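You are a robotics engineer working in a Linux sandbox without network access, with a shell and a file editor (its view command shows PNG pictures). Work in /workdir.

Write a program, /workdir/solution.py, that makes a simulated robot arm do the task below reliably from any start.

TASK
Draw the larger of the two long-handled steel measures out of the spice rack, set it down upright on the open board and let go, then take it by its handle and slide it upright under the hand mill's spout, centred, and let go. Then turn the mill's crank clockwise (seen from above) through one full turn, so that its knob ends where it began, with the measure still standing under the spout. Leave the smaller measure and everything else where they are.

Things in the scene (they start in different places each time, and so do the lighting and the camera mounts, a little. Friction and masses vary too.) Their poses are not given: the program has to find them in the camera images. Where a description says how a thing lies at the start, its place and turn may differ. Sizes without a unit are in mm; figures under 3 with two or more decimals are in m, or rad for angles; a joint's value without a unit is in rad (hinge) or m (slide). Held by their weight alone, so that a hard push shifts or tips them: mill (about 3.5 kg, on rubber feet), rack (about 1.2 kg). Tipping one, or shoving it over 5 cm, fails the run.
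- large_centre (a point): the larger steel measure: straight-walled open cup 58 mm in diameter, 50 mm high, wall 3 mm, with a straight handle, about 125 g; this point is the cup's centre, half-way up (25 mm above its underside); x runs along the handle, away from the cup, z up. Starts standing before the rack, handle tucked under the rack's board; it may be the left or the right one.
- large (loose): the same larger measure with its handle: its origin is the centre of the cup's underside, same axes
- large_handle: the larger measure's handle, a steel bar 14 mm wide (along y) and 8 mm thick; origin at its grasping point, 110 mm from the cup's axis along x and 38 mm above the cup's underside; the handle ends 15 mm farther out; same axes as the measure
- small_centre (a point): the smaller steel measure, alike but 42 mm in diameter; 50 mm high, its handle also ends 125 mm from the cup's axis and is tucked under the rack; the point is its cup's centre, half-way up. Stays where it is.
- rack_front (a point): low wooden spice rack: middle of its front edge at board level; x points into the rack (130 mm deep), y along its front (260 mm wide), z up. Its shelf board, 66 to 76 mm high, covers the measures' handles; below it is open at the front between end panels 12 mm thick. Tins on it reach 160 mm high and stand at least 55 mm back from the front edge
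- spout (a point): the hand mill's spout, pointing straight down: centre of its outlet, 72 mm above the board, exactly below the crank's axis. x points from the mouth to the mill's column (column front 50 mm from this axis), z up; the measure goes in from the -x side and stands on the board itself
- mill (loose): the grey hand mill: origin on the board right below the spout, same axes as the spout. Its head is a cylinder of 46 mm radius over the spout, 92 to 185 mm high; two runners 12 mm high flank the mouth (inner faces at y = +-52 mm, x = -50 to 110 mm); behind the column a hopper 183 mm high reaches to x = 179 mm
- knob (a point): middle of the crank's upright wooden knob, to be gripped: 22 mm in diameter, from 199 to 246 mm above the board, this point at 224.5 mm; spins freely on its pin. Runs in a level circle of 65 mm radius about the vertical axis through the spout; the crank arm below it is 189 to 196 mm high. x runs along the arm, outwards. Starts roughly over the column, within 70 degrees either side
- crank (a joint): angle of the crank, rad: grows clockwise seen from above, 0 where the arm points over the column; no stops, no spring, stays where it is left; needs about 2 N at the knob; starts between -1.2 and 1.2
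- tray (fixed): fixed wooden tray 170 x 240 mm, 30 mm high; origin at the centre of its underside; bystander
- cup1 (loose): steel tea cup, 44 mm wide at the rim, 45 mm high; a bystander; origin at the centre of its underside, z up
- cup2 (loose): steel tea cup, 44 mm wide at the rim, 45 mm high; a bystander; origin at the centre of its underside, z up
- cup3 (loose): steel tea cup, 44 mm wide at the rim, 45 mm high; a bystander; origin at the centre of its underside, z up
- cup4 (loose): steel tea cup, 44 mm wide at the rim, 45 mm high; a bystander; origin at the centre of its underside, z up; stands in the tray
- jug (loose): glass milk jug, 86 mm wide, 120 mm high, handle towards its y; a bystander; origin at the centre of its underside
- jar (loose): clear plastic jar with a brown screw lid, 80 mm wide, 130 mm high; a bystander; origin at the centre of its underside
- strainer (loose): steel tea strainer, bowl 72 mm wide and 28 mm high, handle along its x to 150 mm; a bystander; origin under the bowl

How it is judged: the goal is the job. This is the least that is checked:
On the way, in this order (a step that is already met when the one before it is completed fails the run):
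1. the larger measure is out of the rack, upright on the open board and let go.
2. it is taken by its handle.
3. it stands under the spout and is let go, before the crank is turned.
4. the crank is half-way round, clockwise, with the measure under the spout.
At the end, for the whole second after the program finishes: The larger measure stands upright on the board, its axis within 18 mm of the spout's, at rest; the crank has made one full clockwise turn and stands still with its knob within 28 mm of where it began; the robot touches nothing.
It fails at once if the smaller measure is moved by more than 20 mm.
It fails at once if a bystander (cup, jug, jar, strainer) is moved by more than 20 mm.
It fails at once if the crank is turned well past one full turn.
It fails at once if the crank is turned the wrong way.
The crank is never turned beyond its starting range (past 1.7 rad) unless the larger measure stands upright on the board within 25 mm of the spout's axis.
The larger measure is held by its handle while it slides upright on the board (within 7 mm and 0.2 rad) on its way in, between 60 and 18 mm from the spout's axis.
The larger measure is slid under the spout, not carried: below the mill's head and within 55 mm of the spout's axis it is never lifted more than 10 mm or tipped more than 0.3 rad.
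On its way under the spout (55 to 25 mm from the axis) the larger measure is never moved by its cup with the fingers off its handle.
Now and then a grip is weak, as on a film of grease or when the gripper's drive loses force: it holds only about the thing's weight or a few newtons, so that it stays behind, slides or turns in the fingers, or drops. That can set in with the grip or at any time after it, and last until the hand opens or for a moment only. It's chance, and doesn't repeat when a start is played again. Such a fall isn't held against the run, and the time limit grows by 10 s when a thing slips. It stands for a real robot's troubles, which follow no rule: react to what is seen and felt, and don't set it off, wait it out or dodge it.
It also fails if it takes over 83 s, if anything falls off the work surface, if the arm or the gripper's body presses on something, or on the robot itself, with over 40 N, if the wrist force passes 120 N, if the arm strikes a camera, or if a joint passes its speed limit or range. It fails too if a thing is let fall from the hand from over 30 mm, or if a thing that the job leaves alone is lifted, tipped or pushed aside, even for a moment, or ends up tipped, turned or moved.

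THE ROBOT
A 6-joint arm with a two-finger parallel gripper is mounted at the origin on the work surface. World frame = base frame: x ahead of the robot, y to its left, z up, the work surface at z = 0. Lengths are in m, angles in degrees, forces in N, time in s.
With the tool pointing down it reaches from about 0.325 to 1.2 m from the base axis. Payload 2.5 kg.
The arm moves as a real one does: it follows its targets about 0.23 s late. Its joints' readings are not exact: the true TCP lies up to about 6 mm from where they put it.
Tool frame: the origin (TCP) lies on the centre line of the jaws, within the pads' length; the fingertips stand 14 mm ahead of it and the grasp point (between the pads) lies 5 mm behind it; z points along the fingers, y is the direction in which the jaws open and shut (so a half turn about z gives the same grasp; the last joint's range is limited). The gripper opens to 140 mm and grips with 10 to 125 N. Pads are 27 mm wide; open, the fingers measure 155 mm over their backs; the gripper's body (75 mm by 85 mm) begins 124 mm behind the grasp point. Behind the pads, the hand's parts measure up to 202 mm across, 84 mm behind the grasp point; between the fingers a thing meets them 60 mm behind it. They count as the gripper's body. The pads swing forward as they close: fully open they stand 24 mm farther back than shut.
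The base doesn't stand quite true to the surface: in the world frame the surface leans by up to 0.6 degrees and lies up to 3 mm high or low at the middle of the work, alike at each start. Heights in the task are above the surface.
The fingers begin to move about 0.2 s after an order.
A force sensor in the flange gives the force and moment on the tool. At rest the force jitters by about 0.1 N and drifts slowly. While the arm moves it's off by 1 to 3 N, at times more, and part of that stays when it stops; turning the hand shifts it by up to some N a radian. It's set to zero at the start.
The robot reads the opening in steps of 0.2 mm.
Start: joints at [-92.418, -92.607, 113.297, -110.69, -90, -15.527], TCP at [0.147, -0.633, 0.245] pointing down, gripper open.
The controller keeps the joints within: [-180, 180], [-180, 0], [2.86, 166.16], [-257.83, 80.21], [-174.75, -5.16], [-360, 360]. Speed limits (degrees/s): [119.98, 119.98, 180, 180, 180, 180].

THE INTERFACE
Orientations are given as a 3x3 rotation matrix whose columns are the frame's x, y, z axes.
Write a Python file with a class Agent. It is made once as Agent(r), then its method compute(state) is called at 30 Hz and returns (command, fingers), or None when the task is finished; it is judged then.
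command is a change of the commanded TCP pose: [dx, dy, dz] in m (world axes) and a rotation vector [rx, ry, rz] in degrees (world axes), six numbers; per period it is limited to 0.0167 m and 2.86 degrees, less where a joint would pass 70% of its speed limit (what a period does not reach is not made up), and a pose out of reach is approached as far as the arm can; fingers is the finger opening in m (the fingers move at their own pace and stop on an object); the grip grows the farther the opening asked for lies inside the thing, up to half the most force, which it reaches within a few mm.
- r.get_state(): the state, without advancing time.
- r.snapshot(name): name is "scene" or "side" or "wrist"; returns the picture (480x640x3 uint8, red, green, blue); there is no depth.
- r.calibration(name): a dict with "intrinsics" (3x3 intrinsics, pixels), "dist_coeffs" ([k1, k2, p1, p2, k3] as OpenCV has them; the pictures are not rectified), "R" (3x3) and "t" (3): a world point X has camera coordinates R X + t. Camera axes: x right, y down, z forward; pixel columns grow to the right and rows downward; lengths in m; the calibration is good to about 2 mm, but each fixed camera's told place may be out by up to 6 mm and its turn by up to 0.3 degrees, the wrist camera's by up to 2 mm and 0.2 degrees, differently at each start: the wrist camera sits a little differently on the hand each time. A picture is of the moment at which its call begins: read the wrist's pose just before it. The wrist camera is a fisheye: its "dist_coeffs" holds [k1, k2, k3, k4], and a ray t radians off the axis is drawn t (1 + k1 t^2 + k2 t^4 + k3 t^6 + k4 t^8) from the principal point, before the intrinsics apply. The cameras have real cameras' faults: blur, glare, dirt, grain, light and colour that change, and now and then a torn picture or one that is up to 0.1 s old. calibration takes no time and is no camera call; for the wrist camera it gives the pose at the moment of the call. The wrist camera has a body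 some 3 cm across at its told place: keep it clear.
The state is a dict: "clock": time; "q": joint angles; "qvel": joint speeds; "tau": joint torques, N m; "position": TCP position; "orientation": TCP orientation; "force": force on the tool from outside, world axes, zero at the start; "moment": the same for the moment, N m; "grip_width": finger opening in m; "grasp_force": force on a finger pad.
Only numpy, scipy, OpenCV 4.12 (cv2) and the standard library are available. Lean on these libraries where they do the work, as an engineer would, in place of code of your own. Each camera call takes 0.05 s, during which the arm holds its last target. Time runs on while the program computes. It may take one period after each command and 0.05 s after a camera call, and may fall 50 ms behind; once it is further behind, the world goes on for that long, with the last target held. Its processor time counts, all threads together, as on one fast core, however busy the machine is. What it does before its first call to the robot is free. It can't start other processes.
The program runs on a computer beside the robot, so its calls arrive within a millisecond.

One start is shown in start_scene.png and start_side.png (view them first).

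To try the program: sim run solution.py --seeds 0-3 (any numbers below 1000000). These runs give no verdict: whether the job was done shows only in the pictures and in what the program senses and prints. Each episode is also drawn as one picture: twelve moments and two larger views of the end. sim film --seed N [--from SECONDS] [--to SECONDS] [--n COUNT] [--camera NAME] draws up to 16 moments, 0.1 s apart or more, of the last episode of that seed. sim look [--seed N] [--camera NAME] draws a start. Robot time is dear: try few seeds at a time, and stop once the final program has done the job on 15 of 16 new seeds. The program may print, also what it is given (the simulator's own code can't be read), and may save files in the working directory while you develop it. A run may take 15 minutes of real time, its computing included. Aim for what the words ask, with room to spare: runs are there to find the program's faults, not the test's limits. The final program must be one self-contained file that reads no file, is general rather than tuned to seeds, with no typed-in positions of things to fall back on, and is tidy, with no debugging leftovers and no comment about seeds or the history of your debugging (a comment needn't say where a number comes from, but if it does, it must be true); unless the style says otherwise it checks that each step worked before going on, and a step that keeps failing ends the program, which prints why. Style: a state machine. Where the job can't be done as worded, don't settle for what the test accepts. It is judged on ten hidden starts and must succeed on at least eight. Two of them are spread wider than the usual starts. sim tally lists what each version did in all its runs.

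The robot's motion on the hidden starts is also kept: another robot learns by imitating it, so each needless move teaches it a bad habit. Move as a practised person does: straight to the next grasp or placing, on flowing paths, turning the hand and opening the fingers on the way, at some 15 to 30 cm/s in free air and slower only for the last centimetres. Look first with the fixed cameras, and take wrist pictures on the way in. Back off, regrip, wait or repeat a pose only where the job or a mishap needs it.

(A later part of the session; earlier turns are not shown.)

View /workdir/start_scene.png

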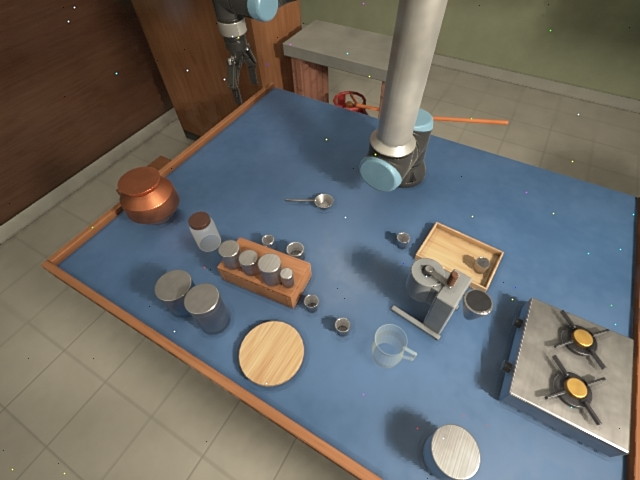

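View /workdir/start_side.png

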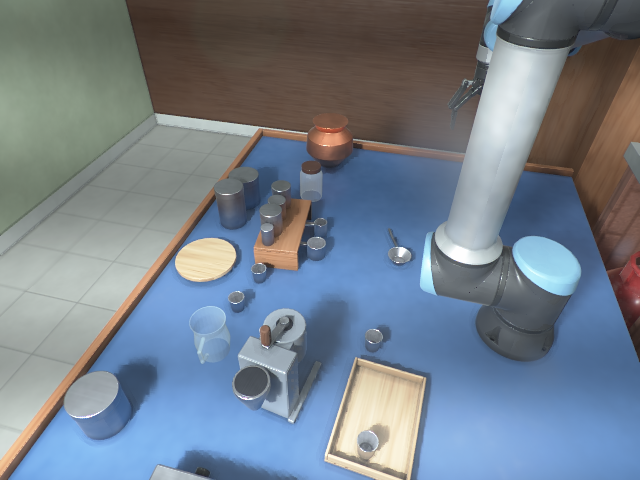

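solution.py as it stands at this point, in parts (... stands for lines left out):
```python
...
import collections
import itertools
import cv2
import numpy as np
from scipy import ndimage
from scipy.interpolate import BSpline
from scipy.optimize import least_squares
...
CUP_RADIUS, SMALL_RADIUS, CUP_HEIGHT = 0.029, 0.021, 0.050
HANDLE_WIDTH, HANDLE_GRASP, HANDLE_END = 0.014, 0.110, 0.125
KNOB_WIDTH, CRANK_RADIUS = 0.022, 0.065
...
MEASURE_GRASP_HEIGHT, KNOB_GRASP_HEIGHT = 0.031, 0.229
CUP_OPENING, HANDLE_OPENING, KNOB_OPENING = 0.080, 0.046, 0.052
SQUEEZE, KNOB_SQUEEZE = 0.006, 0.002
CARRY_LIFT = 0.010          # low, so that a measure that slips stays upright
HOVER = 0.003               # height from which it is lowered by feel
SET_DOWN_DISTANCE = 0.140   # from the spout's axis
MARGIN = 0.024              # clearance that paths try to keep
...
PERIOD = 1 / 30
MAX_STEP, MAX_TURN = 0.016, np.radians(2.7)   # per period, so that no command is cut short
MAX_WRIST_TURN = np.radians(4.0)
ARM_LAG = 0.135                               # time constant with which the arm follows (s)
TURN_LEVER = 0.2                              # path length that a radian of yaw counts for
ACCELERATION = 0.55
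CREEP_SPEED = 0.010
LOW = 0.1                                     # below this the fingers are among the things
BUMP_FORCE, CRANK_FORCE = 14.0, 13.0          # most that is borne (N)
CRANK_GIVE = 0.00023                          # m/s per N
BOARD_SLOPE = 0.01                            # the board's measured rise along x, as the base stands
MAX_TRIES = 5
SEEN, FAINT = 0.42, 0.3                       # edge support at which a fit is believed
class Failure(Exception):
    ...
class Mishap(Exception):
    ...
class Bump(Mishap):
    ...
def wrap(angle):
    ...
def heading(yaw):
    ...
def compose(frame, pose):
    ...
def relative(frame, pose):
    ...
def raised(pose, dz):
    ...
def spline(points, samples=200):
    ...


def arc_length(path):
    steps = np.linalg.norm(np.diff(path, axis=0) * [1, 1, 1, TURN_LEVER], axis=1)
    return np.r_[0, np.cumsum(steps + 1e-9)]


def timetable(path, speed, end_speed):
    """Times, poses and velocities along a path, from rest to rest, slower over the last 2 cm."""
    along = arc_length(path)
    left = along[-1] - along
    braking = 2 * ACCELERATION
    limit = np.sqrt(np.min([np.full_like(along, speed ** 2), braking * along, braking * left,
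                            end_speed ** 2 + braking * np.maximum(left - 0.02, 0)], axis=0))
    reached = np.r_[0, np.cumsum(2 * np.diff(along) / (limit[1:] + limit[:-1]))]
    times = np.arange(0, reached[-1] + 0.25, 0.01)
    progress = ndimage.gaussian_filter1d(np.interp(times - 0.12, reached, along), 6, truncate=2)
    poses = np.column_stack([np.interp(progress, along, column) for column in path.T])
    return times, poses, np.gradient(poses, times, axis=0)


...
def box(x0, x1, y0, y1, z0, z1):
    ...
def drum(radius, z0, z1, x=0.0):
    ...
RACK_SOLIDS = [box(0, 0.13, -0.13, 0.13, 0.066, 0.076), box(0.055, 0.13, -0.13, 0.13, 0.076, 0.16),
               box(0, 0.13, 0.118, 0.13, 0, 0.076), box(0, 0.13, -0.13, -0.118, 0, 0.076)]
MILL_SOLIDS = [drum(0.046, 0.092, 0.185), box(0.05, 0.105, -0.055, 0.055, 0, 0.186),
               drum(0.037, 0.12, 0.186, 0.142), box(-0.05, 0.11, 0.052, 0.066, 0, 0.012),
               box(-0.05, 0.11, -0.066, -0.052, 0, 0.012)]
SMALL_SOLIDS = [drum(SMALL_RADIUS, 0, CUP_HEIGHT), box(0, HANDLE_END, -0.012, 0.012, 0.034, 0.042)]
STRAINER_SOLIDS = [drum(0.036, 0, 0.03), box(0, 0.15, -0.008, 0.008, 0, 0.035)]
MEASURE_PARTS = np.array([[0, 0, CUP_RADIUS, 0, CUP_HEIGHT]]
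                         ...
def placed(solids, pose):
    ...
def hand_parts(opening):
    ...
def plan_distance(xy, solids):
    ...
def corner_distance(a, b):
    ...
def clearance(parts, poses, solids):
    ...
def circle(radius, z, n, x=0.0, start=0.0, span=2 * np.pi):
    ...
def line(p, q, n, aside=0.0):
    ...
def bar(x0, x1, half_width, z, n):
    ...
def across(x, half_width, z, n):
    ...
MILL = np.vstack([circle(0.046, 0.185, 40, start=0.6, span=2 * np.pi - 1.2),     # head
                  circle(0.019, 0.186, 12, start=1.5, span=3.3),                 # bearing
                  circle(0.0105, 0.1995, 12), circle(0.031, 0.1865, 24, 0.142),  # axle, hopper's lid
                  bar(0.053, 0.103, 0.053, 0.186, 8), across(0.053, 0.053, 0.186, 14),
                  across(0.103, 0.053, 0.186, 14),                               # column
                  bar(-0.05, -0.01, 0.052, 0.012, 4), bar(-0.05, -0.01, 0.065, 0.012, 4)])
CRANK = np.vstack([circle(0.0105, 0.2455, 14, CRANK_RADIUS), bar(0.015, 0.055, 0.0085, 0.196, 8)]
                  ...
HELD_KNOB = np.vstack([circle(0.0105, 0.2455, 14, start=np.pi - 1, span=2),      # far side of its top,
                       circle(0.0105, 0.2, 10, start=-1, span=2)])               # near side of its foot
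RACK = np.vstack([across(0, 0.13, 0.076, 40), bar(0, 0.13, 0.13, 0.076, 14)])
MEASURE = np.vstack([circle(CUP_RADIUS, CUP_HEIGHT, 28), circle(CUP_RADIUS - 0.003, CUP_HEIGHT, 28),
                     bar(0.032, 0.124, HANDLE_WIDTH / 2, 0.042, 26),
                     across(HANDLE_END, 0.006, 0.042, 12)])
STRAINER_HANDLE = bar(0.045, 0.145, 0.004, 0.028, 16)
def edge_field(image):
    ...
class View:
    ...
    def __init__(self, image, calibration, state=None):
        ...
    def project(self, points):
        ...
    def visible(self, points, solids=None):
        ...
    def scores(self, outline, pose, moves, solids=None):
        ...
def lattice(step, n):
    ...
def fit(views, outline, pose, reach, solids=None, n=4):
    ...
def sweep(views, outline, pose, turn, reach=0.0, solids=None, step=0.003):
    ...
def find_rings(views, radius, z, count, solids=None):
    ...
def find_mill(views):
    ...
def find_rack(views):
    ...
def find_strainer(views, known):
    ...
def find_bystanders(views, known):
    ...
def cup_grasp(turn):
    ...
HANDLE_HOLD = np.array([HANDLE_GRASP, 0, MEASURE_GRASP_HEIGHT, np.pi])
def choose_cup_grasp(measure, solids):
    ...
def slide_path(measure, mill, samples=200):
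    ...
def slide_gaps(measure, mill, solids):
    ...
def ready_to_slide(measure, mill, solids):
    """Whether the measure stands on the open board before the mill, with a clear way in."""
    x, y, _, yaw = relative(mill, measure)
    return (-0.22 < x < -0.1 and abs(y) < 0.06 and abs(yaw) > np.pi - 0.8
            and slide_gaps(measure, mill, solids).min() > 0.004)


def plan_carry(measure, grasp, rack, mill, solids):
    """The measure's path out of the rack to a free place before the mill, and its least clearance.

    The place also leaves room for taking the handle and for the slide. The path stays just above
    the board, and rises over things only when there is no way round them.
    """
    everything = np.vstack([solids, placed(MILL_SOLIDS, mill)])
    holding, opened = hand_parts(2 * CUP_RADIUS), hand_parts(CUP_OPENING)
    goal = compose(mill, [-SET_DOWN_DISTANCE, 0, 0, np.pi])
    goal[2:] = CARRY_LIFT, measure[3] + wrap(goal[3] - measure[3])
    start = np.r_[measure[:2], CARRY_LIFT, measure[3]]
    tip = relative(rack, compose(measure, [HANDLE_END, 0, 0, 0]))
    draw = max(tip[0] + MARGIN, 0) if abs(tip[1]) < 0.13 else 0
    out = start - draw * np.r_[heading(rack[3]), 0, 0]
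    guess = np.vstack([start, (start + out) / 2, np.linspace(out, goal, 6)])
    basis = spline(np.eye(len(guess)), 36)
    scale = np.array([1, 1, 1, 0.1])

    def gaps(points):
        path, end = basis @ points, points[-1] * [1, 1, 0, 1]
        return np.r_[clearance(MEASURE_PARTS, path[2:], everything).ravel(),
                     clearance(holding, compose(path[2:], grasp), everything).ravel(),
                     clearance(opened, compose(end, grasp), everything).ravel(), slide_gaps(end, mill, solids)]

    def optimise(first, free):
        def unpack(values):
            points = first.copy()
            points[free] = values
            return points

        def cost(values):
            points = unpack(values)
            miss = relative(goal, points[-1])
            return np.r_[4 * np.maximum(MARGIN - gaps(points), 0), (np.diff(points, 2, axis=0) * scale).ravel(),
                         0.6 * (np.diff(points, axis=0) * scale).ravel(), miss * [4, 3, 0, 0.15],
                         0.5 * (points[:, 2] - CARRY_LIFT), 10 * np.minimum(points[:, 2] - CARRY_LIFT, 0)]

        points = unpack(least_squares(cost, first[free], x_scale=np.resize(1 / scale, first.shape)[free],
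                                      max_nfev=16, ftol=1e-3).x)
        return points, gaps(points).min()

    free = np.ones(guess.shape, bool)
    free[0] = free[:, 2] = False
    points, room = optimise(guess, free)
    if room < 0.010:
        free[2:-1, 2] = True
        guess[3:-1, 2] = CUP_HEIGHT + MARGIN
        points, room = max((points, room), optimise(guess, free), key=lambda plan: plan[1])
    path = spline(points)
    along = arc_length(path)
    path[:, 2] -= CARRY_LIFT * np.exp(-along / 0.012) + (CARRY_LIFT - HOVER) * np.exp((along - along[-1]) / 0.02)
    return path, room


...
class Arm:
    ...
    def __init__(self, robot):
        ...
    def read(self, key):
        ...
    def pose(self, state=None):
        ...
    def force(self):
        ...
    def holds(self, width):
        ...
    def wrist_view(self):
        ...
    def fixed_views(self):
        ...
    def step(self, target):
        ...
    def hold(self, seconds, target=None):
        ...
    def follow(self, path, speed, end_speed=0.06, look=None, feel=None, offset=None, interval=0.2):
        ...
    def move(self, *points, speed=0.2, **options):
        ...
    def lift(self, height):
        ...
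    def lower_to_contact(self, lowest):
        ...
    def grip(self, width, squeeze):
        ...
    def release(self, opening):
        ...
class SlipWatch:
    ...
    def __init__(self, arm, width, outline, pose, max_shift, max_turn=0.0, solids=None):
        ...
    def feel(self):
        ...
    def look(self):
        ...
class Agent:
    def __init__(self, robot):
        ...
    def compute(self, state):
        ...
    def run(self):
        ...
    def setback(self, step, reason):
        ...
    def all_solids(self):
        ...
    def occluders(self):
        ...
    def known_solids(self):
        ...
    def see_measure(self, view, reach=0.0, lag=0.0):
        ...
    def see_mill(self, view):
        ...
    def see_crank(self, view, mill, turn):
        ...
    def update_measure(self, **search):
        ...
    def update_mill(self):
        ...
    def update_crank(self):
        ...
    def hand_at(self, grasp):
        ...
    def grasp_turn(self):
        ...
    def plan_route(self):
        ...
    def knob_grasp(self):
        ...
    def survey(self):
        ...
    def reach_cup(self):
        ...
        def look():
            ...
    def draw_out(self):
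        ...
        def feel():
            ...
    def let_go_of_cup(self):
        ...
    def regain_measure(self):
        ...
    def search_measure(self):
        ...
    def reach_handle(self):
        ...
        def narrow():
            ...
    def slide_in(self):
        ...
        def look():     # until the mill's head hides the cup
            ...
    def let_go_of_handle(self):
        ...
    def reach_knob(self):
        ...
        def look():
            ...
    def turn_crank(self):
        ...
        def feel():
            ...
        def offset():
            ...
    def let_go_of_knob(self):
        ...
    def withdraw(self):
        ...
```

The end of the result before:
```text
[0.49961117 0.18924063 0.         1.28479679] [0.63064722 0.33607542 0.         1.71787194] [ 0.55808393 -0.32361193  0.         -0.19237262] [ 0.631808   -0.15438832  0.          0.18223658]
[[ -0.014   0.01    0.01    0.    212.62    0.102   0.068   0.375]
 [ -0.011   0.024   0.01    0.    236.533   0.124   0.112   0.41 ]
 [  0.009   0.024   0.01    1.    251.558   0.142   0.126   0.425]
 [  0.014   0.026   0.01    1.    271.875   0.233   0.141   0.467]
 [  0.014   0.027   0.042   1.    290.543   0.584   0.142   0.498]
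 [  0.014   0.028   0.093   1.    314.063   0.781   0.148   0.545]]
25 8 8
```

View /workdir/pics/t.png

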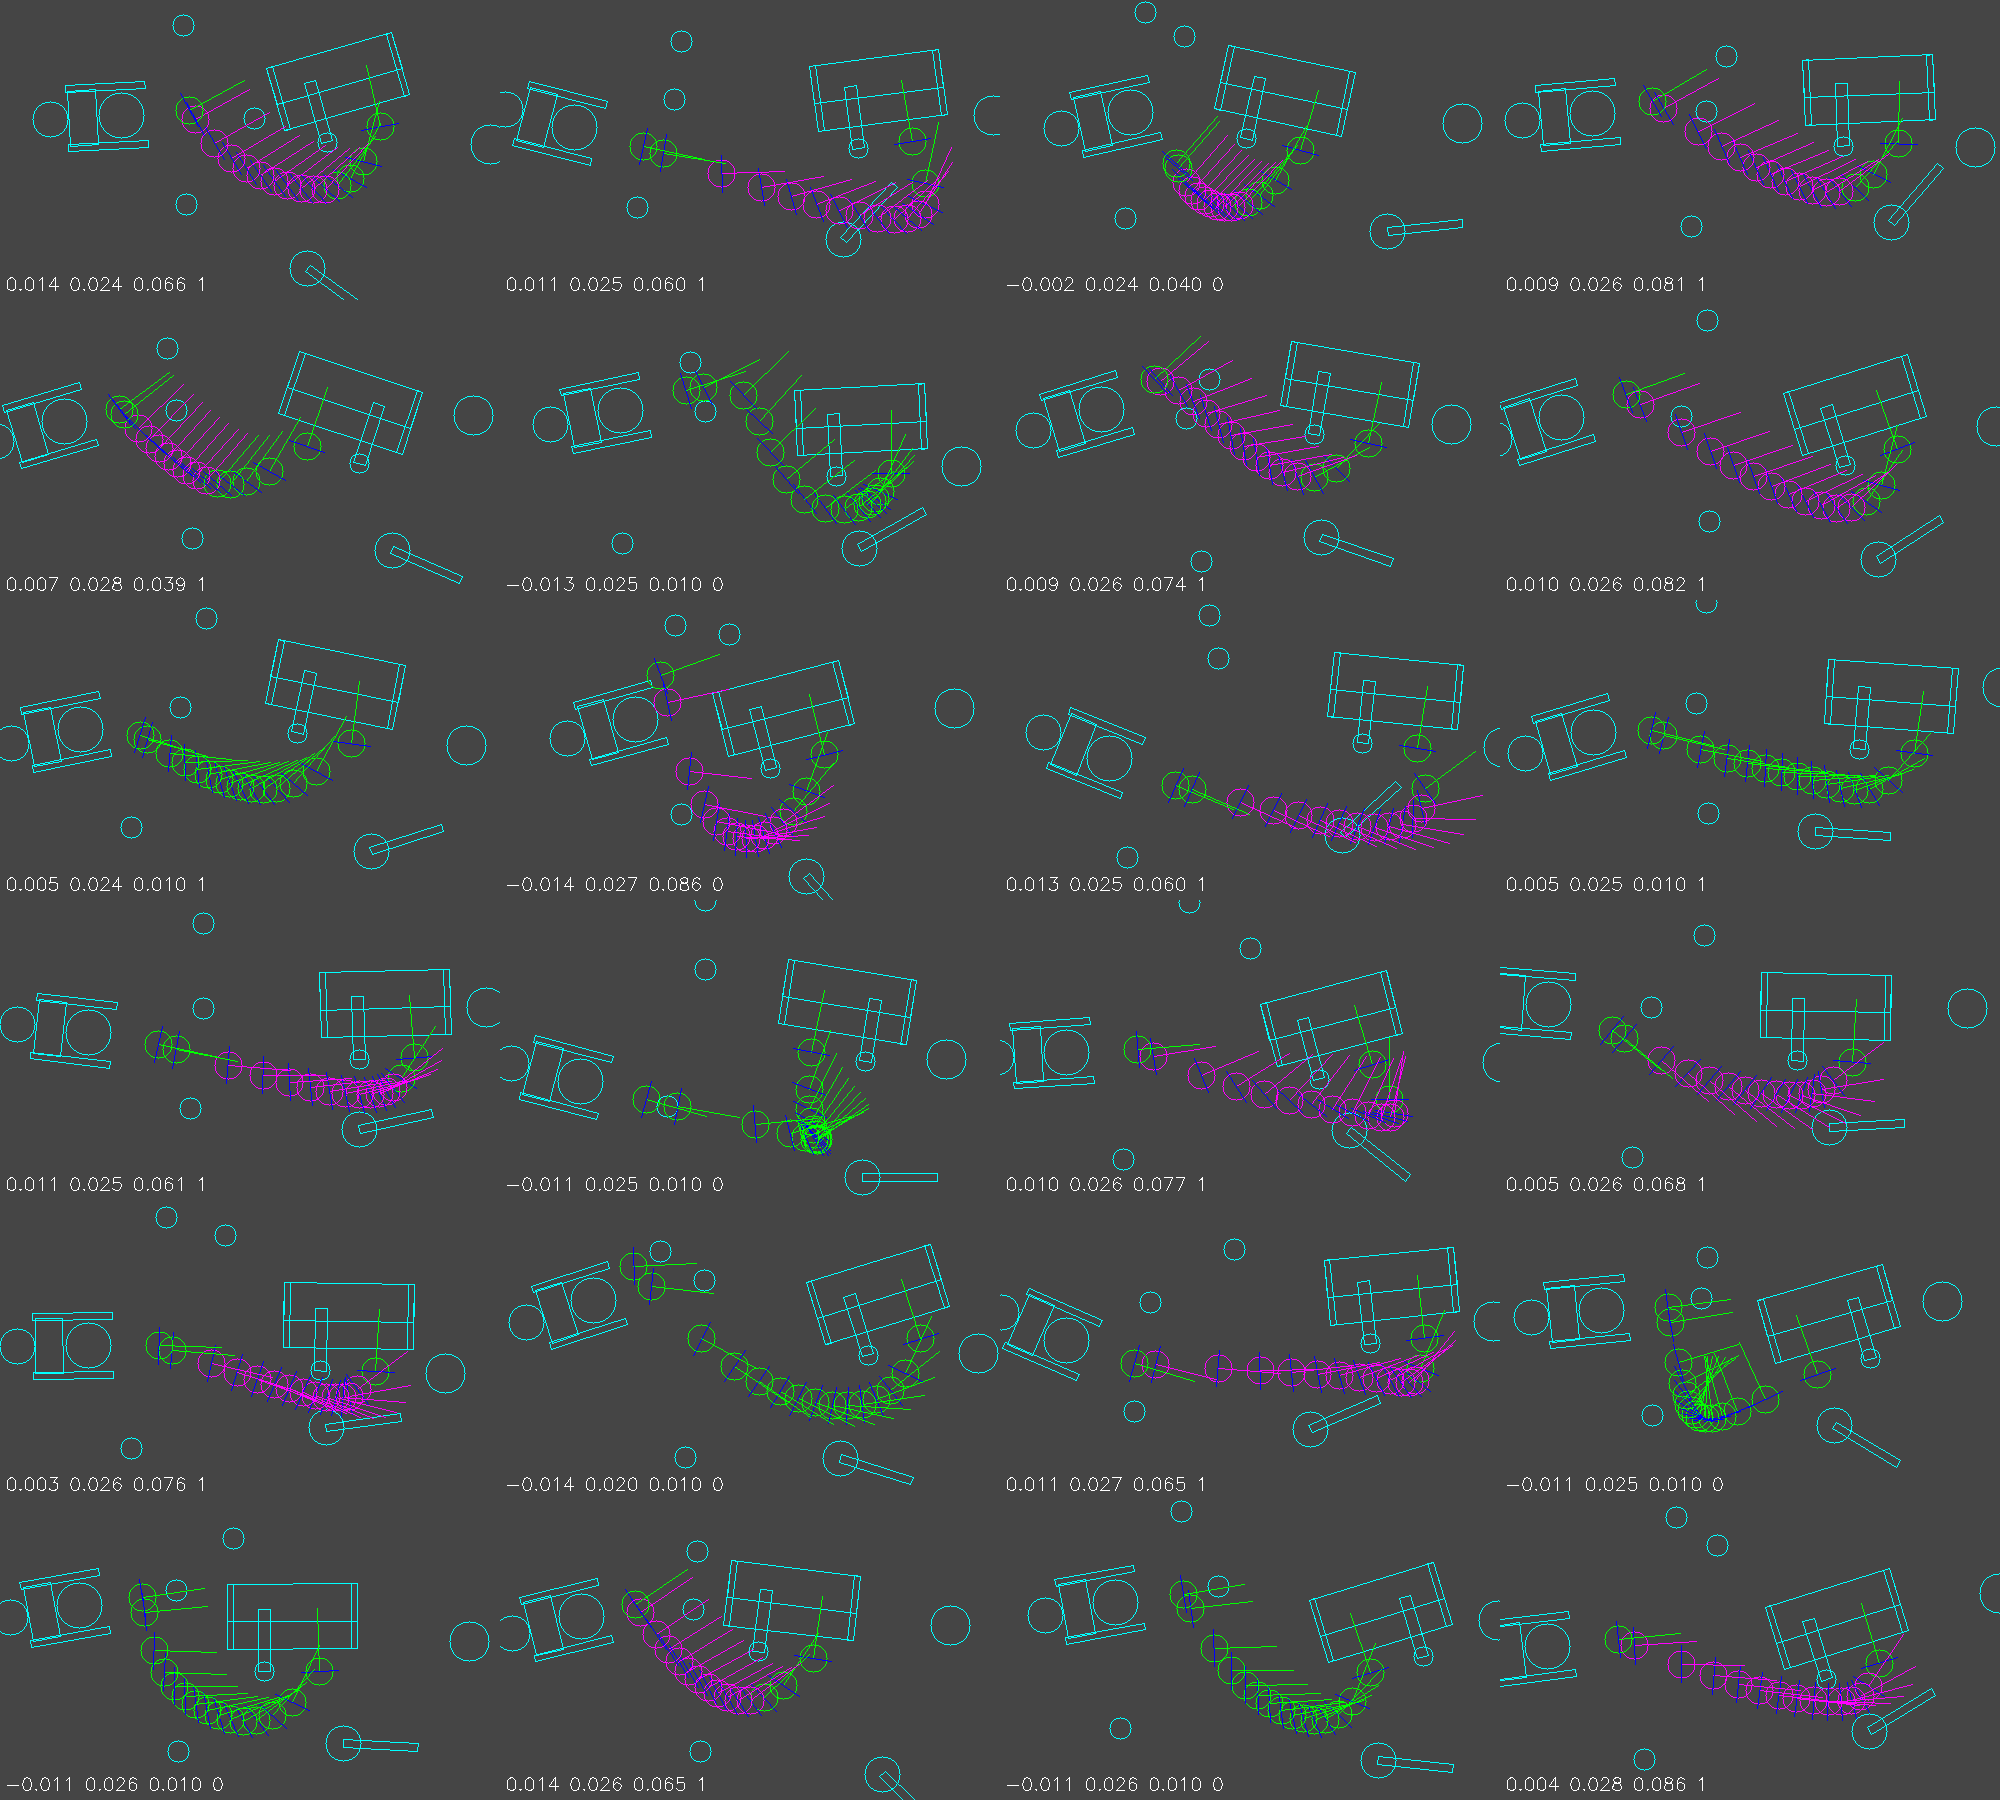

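```bash
cd /workdir; python3 - <<'E'
exec(open('dev/ed.py').read())
rep('''def plan_carry(measure''','''def choose_place(mill, grasp, solids):
    """Where to set the measure down: straight before the mill, or as near to that as leaves room."""
    options = lattice([0.015, 0.02, 0, 0.15], 4)
    options = options[(options[:, 0] >= 0) & (options[:, 0] < 0.035) & (np.abs(options[:, 1]) < 0.045)]
    places = compose(mill, options + [-SET_DOWN_DISTANCE, 0, 0, np.pi]) * [1, 1, 0, 1]
    handle_reach = np.linalg.norm(compose(places, HANDLE_HOLD)[:, :2], axis=1)
    costs = np.linalg.norm(options * [1, 1, 0, 0.05], axis=1) + 0.1 * handle_reach
    everything, best = np.vstack([solids, placed(MILL_SOLIDS, mill)]), (-np.inf, None)
    for place in places[np.argsort(costs)]:
        room = min(slide_gaps(place, mill, solids).min(),
                   clearance(hand_parts(CUP_OPENING), compose(place, grasp), everything).min())
        best = max(best, (room, place), key=lambda option: option[0])
        if room > 0.75 * MARGIN:
            break
    return best[1]


def plan_carry(measure''')
rep("    goal = compose(mill, [-SET_DOWN_DISTANCE, 0, 0, np.pi])\n","    goal = choose_place(mill, grasp, solids)\n")
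rep("""        path, end = basis @ points, points[-1] * [1, 1, 0, 1]
""","""        path, end = basis @ points, points[-1] * [1, 1, 0, 1]
        along = arc_length(path)
        path = resample(path, along, np.linspace(0, along[-1], len(path)))
""")
rep("""    poses = np.column_stack([np.interp(progress, along, column) for column in path.T])
""","""    poses = resample(path, along, progress)
""")
rep("""def timetable(""","""def resample(path, along, lengths):
    return np.column_stack([np.interp(lengths, along, column) for column in path.T])


def timetable(""")
rep("spline(np.eye(len(guess)), 36)","spline(np.eye(len(guess)), 40)")
done()
s=open('solution.py').read()
open('solution.py','w').write(s.replace("path[2:]","path[1:]"))
E
OMP_NUM_THREADS=1 python3 dev/t5.py; cp pics/t.png pics/t3.png; OMP_NUM_THREADS=1 python3 dev/t1.py | cut -c50-150
```

View /workdir/pics/t3.png

View /workdir/pics/t.png

```text
[0.49961117 0.18924063 0.         1.28479679] [0.63064722 0.33607542 0.         1.71787194] [ 0.55808393 -0.32361193  0.         -0.19237262] [ 0.631808   -0.15438832  0.          0.18223658]
[[ -0.014   0.01    0.01    0.    211.261   0.179   0.092   0.369]
 [  0.001   0.024   0.01    1.    228.875   0.187   0.105   0.4  ]
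 [  0.013   0.024   0.01    1.    252.126   0.214   0.11    0.409]
 [  0.014   0.026   0.01    1.    279.413   0.312   0.14    0.456]
 [  0.014   0.027   0.041   1.    299.179   0.728   0.141   0.492]
 [  0.014   0.028   0.131   1.    316.844   0.951   0.146   0.527]]
20 4 4
n 0 room 0.014 zmax 0.010 [-0.141 -0.021  0.003 -2.749] 0.97 0.36
n 0 room 0.014 zmax 0.010 [-1.410e-01  2.000e-03  3.000e-03  3.094e+00] 0.90 0.24
n 0 room 0.014 zmax 0.010 [-1.410e-01  1.000e-03  3.000e-03  3.073e+00] 1.01 0.22
n 0 room 0.014 zmax 0.010 [-0.141  0.022  0.003  2.876] 0.88 0.28
n 0 room 0.014 zmax 0.010 [-1.410e-01  1.000e-03  3.000e-03  2.776e+00] 0.95 0.24
n 0 room 0.014 zmax 0.010 [-1.400e-01  1.000e-03  3.000e-03  3.014e+00] 0.91 0.22
n 0 room 0.014 zmax 0.010 [-0.139 -0.     0.003  2.976] 0.85 0.27
n 0 room 0.014 zmax 0.010 [-1.410e-01  1.000e-03  3.000e-03  3.044e+00] 0.99 0.25
n 0 room 0.014 zmax 0.010 [-1.400e-01  1.000e-03  3.000e-03  3.027e+00] 0.83 0.22
n 0 room 0.014 zmax 0.010 [-1.380e-01  3.000e-03  3.000e-03  3.052e+00] 0.97 0.37
rn 0 room 0.014 zmax 0.010 [-1.41e-01  1.00e-03  3.00e-03  3.02e+00] 1.04 0.23
rn 30 room 0.012 zmax 0.010 [-1.400e-01 -2.000e-02  3.000e-03  3.138e+00] 1.00 0.39
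rn 0 room 0.014 zmax 0.010 [-1.410e-01  2.000e-03  3.000e-03  3.053e+00] 1.04 0.37
rn 0 room 0.014 zmax 0.010 [-0.11   0.024  0.003  2.524] 0.98 0.48
rn 0 room 0.014 zmax 0.010 [-1.400e-01  1.000e-03  3.000e-03  2.743e+00] 0.96 0.37
rn 0 room 0.014 zmax 0.010 [-1.41e-01  0.00e+00  3.00e-03  3.04e+00] 0.97 0.16
rn 0 room 0.014 zmax 0.010 [-1.410e-01  2.000e-03  3.000e-03  3.064e+00] 0.88 0.27
rn 0 room 0.014 zmax 0.010 [-1.400e-01  1.000e-03  3.000e-03  2.975e+00] 0.88 0.41
rn 0 room 0.014 zmax 0.010 [-1.410e-01  1.000e-03  3.000e-03  3.061e+00] 0.86 0.25
rn 0 room 0.014 zmax 0.010 [-1.410e-01  1.000e-03  3.000e-03  3.069e+00] 0.85 0.25
 0 room 0.014 zmax 0.010 [-1.400e-01  1.000e-03  3.000e-03  3.065e+00] 1.10 0.23
rn 0 room 0.014 zmax 0.010 [-1.410e-01  1.000e-03  3.000e-03  3.054e+00] 0.86 0.38
rn 0 room 0.014 zmax 0.010 [-1.410e-01  2.000e-03  3.000e-03  3.064e+00] 0.98 0.40
rn 0 room 0.014 zmax 0.010 [-1.410e-01  1.000e-03  3.000e-03  3.061e+00] 0.84 0.27
```

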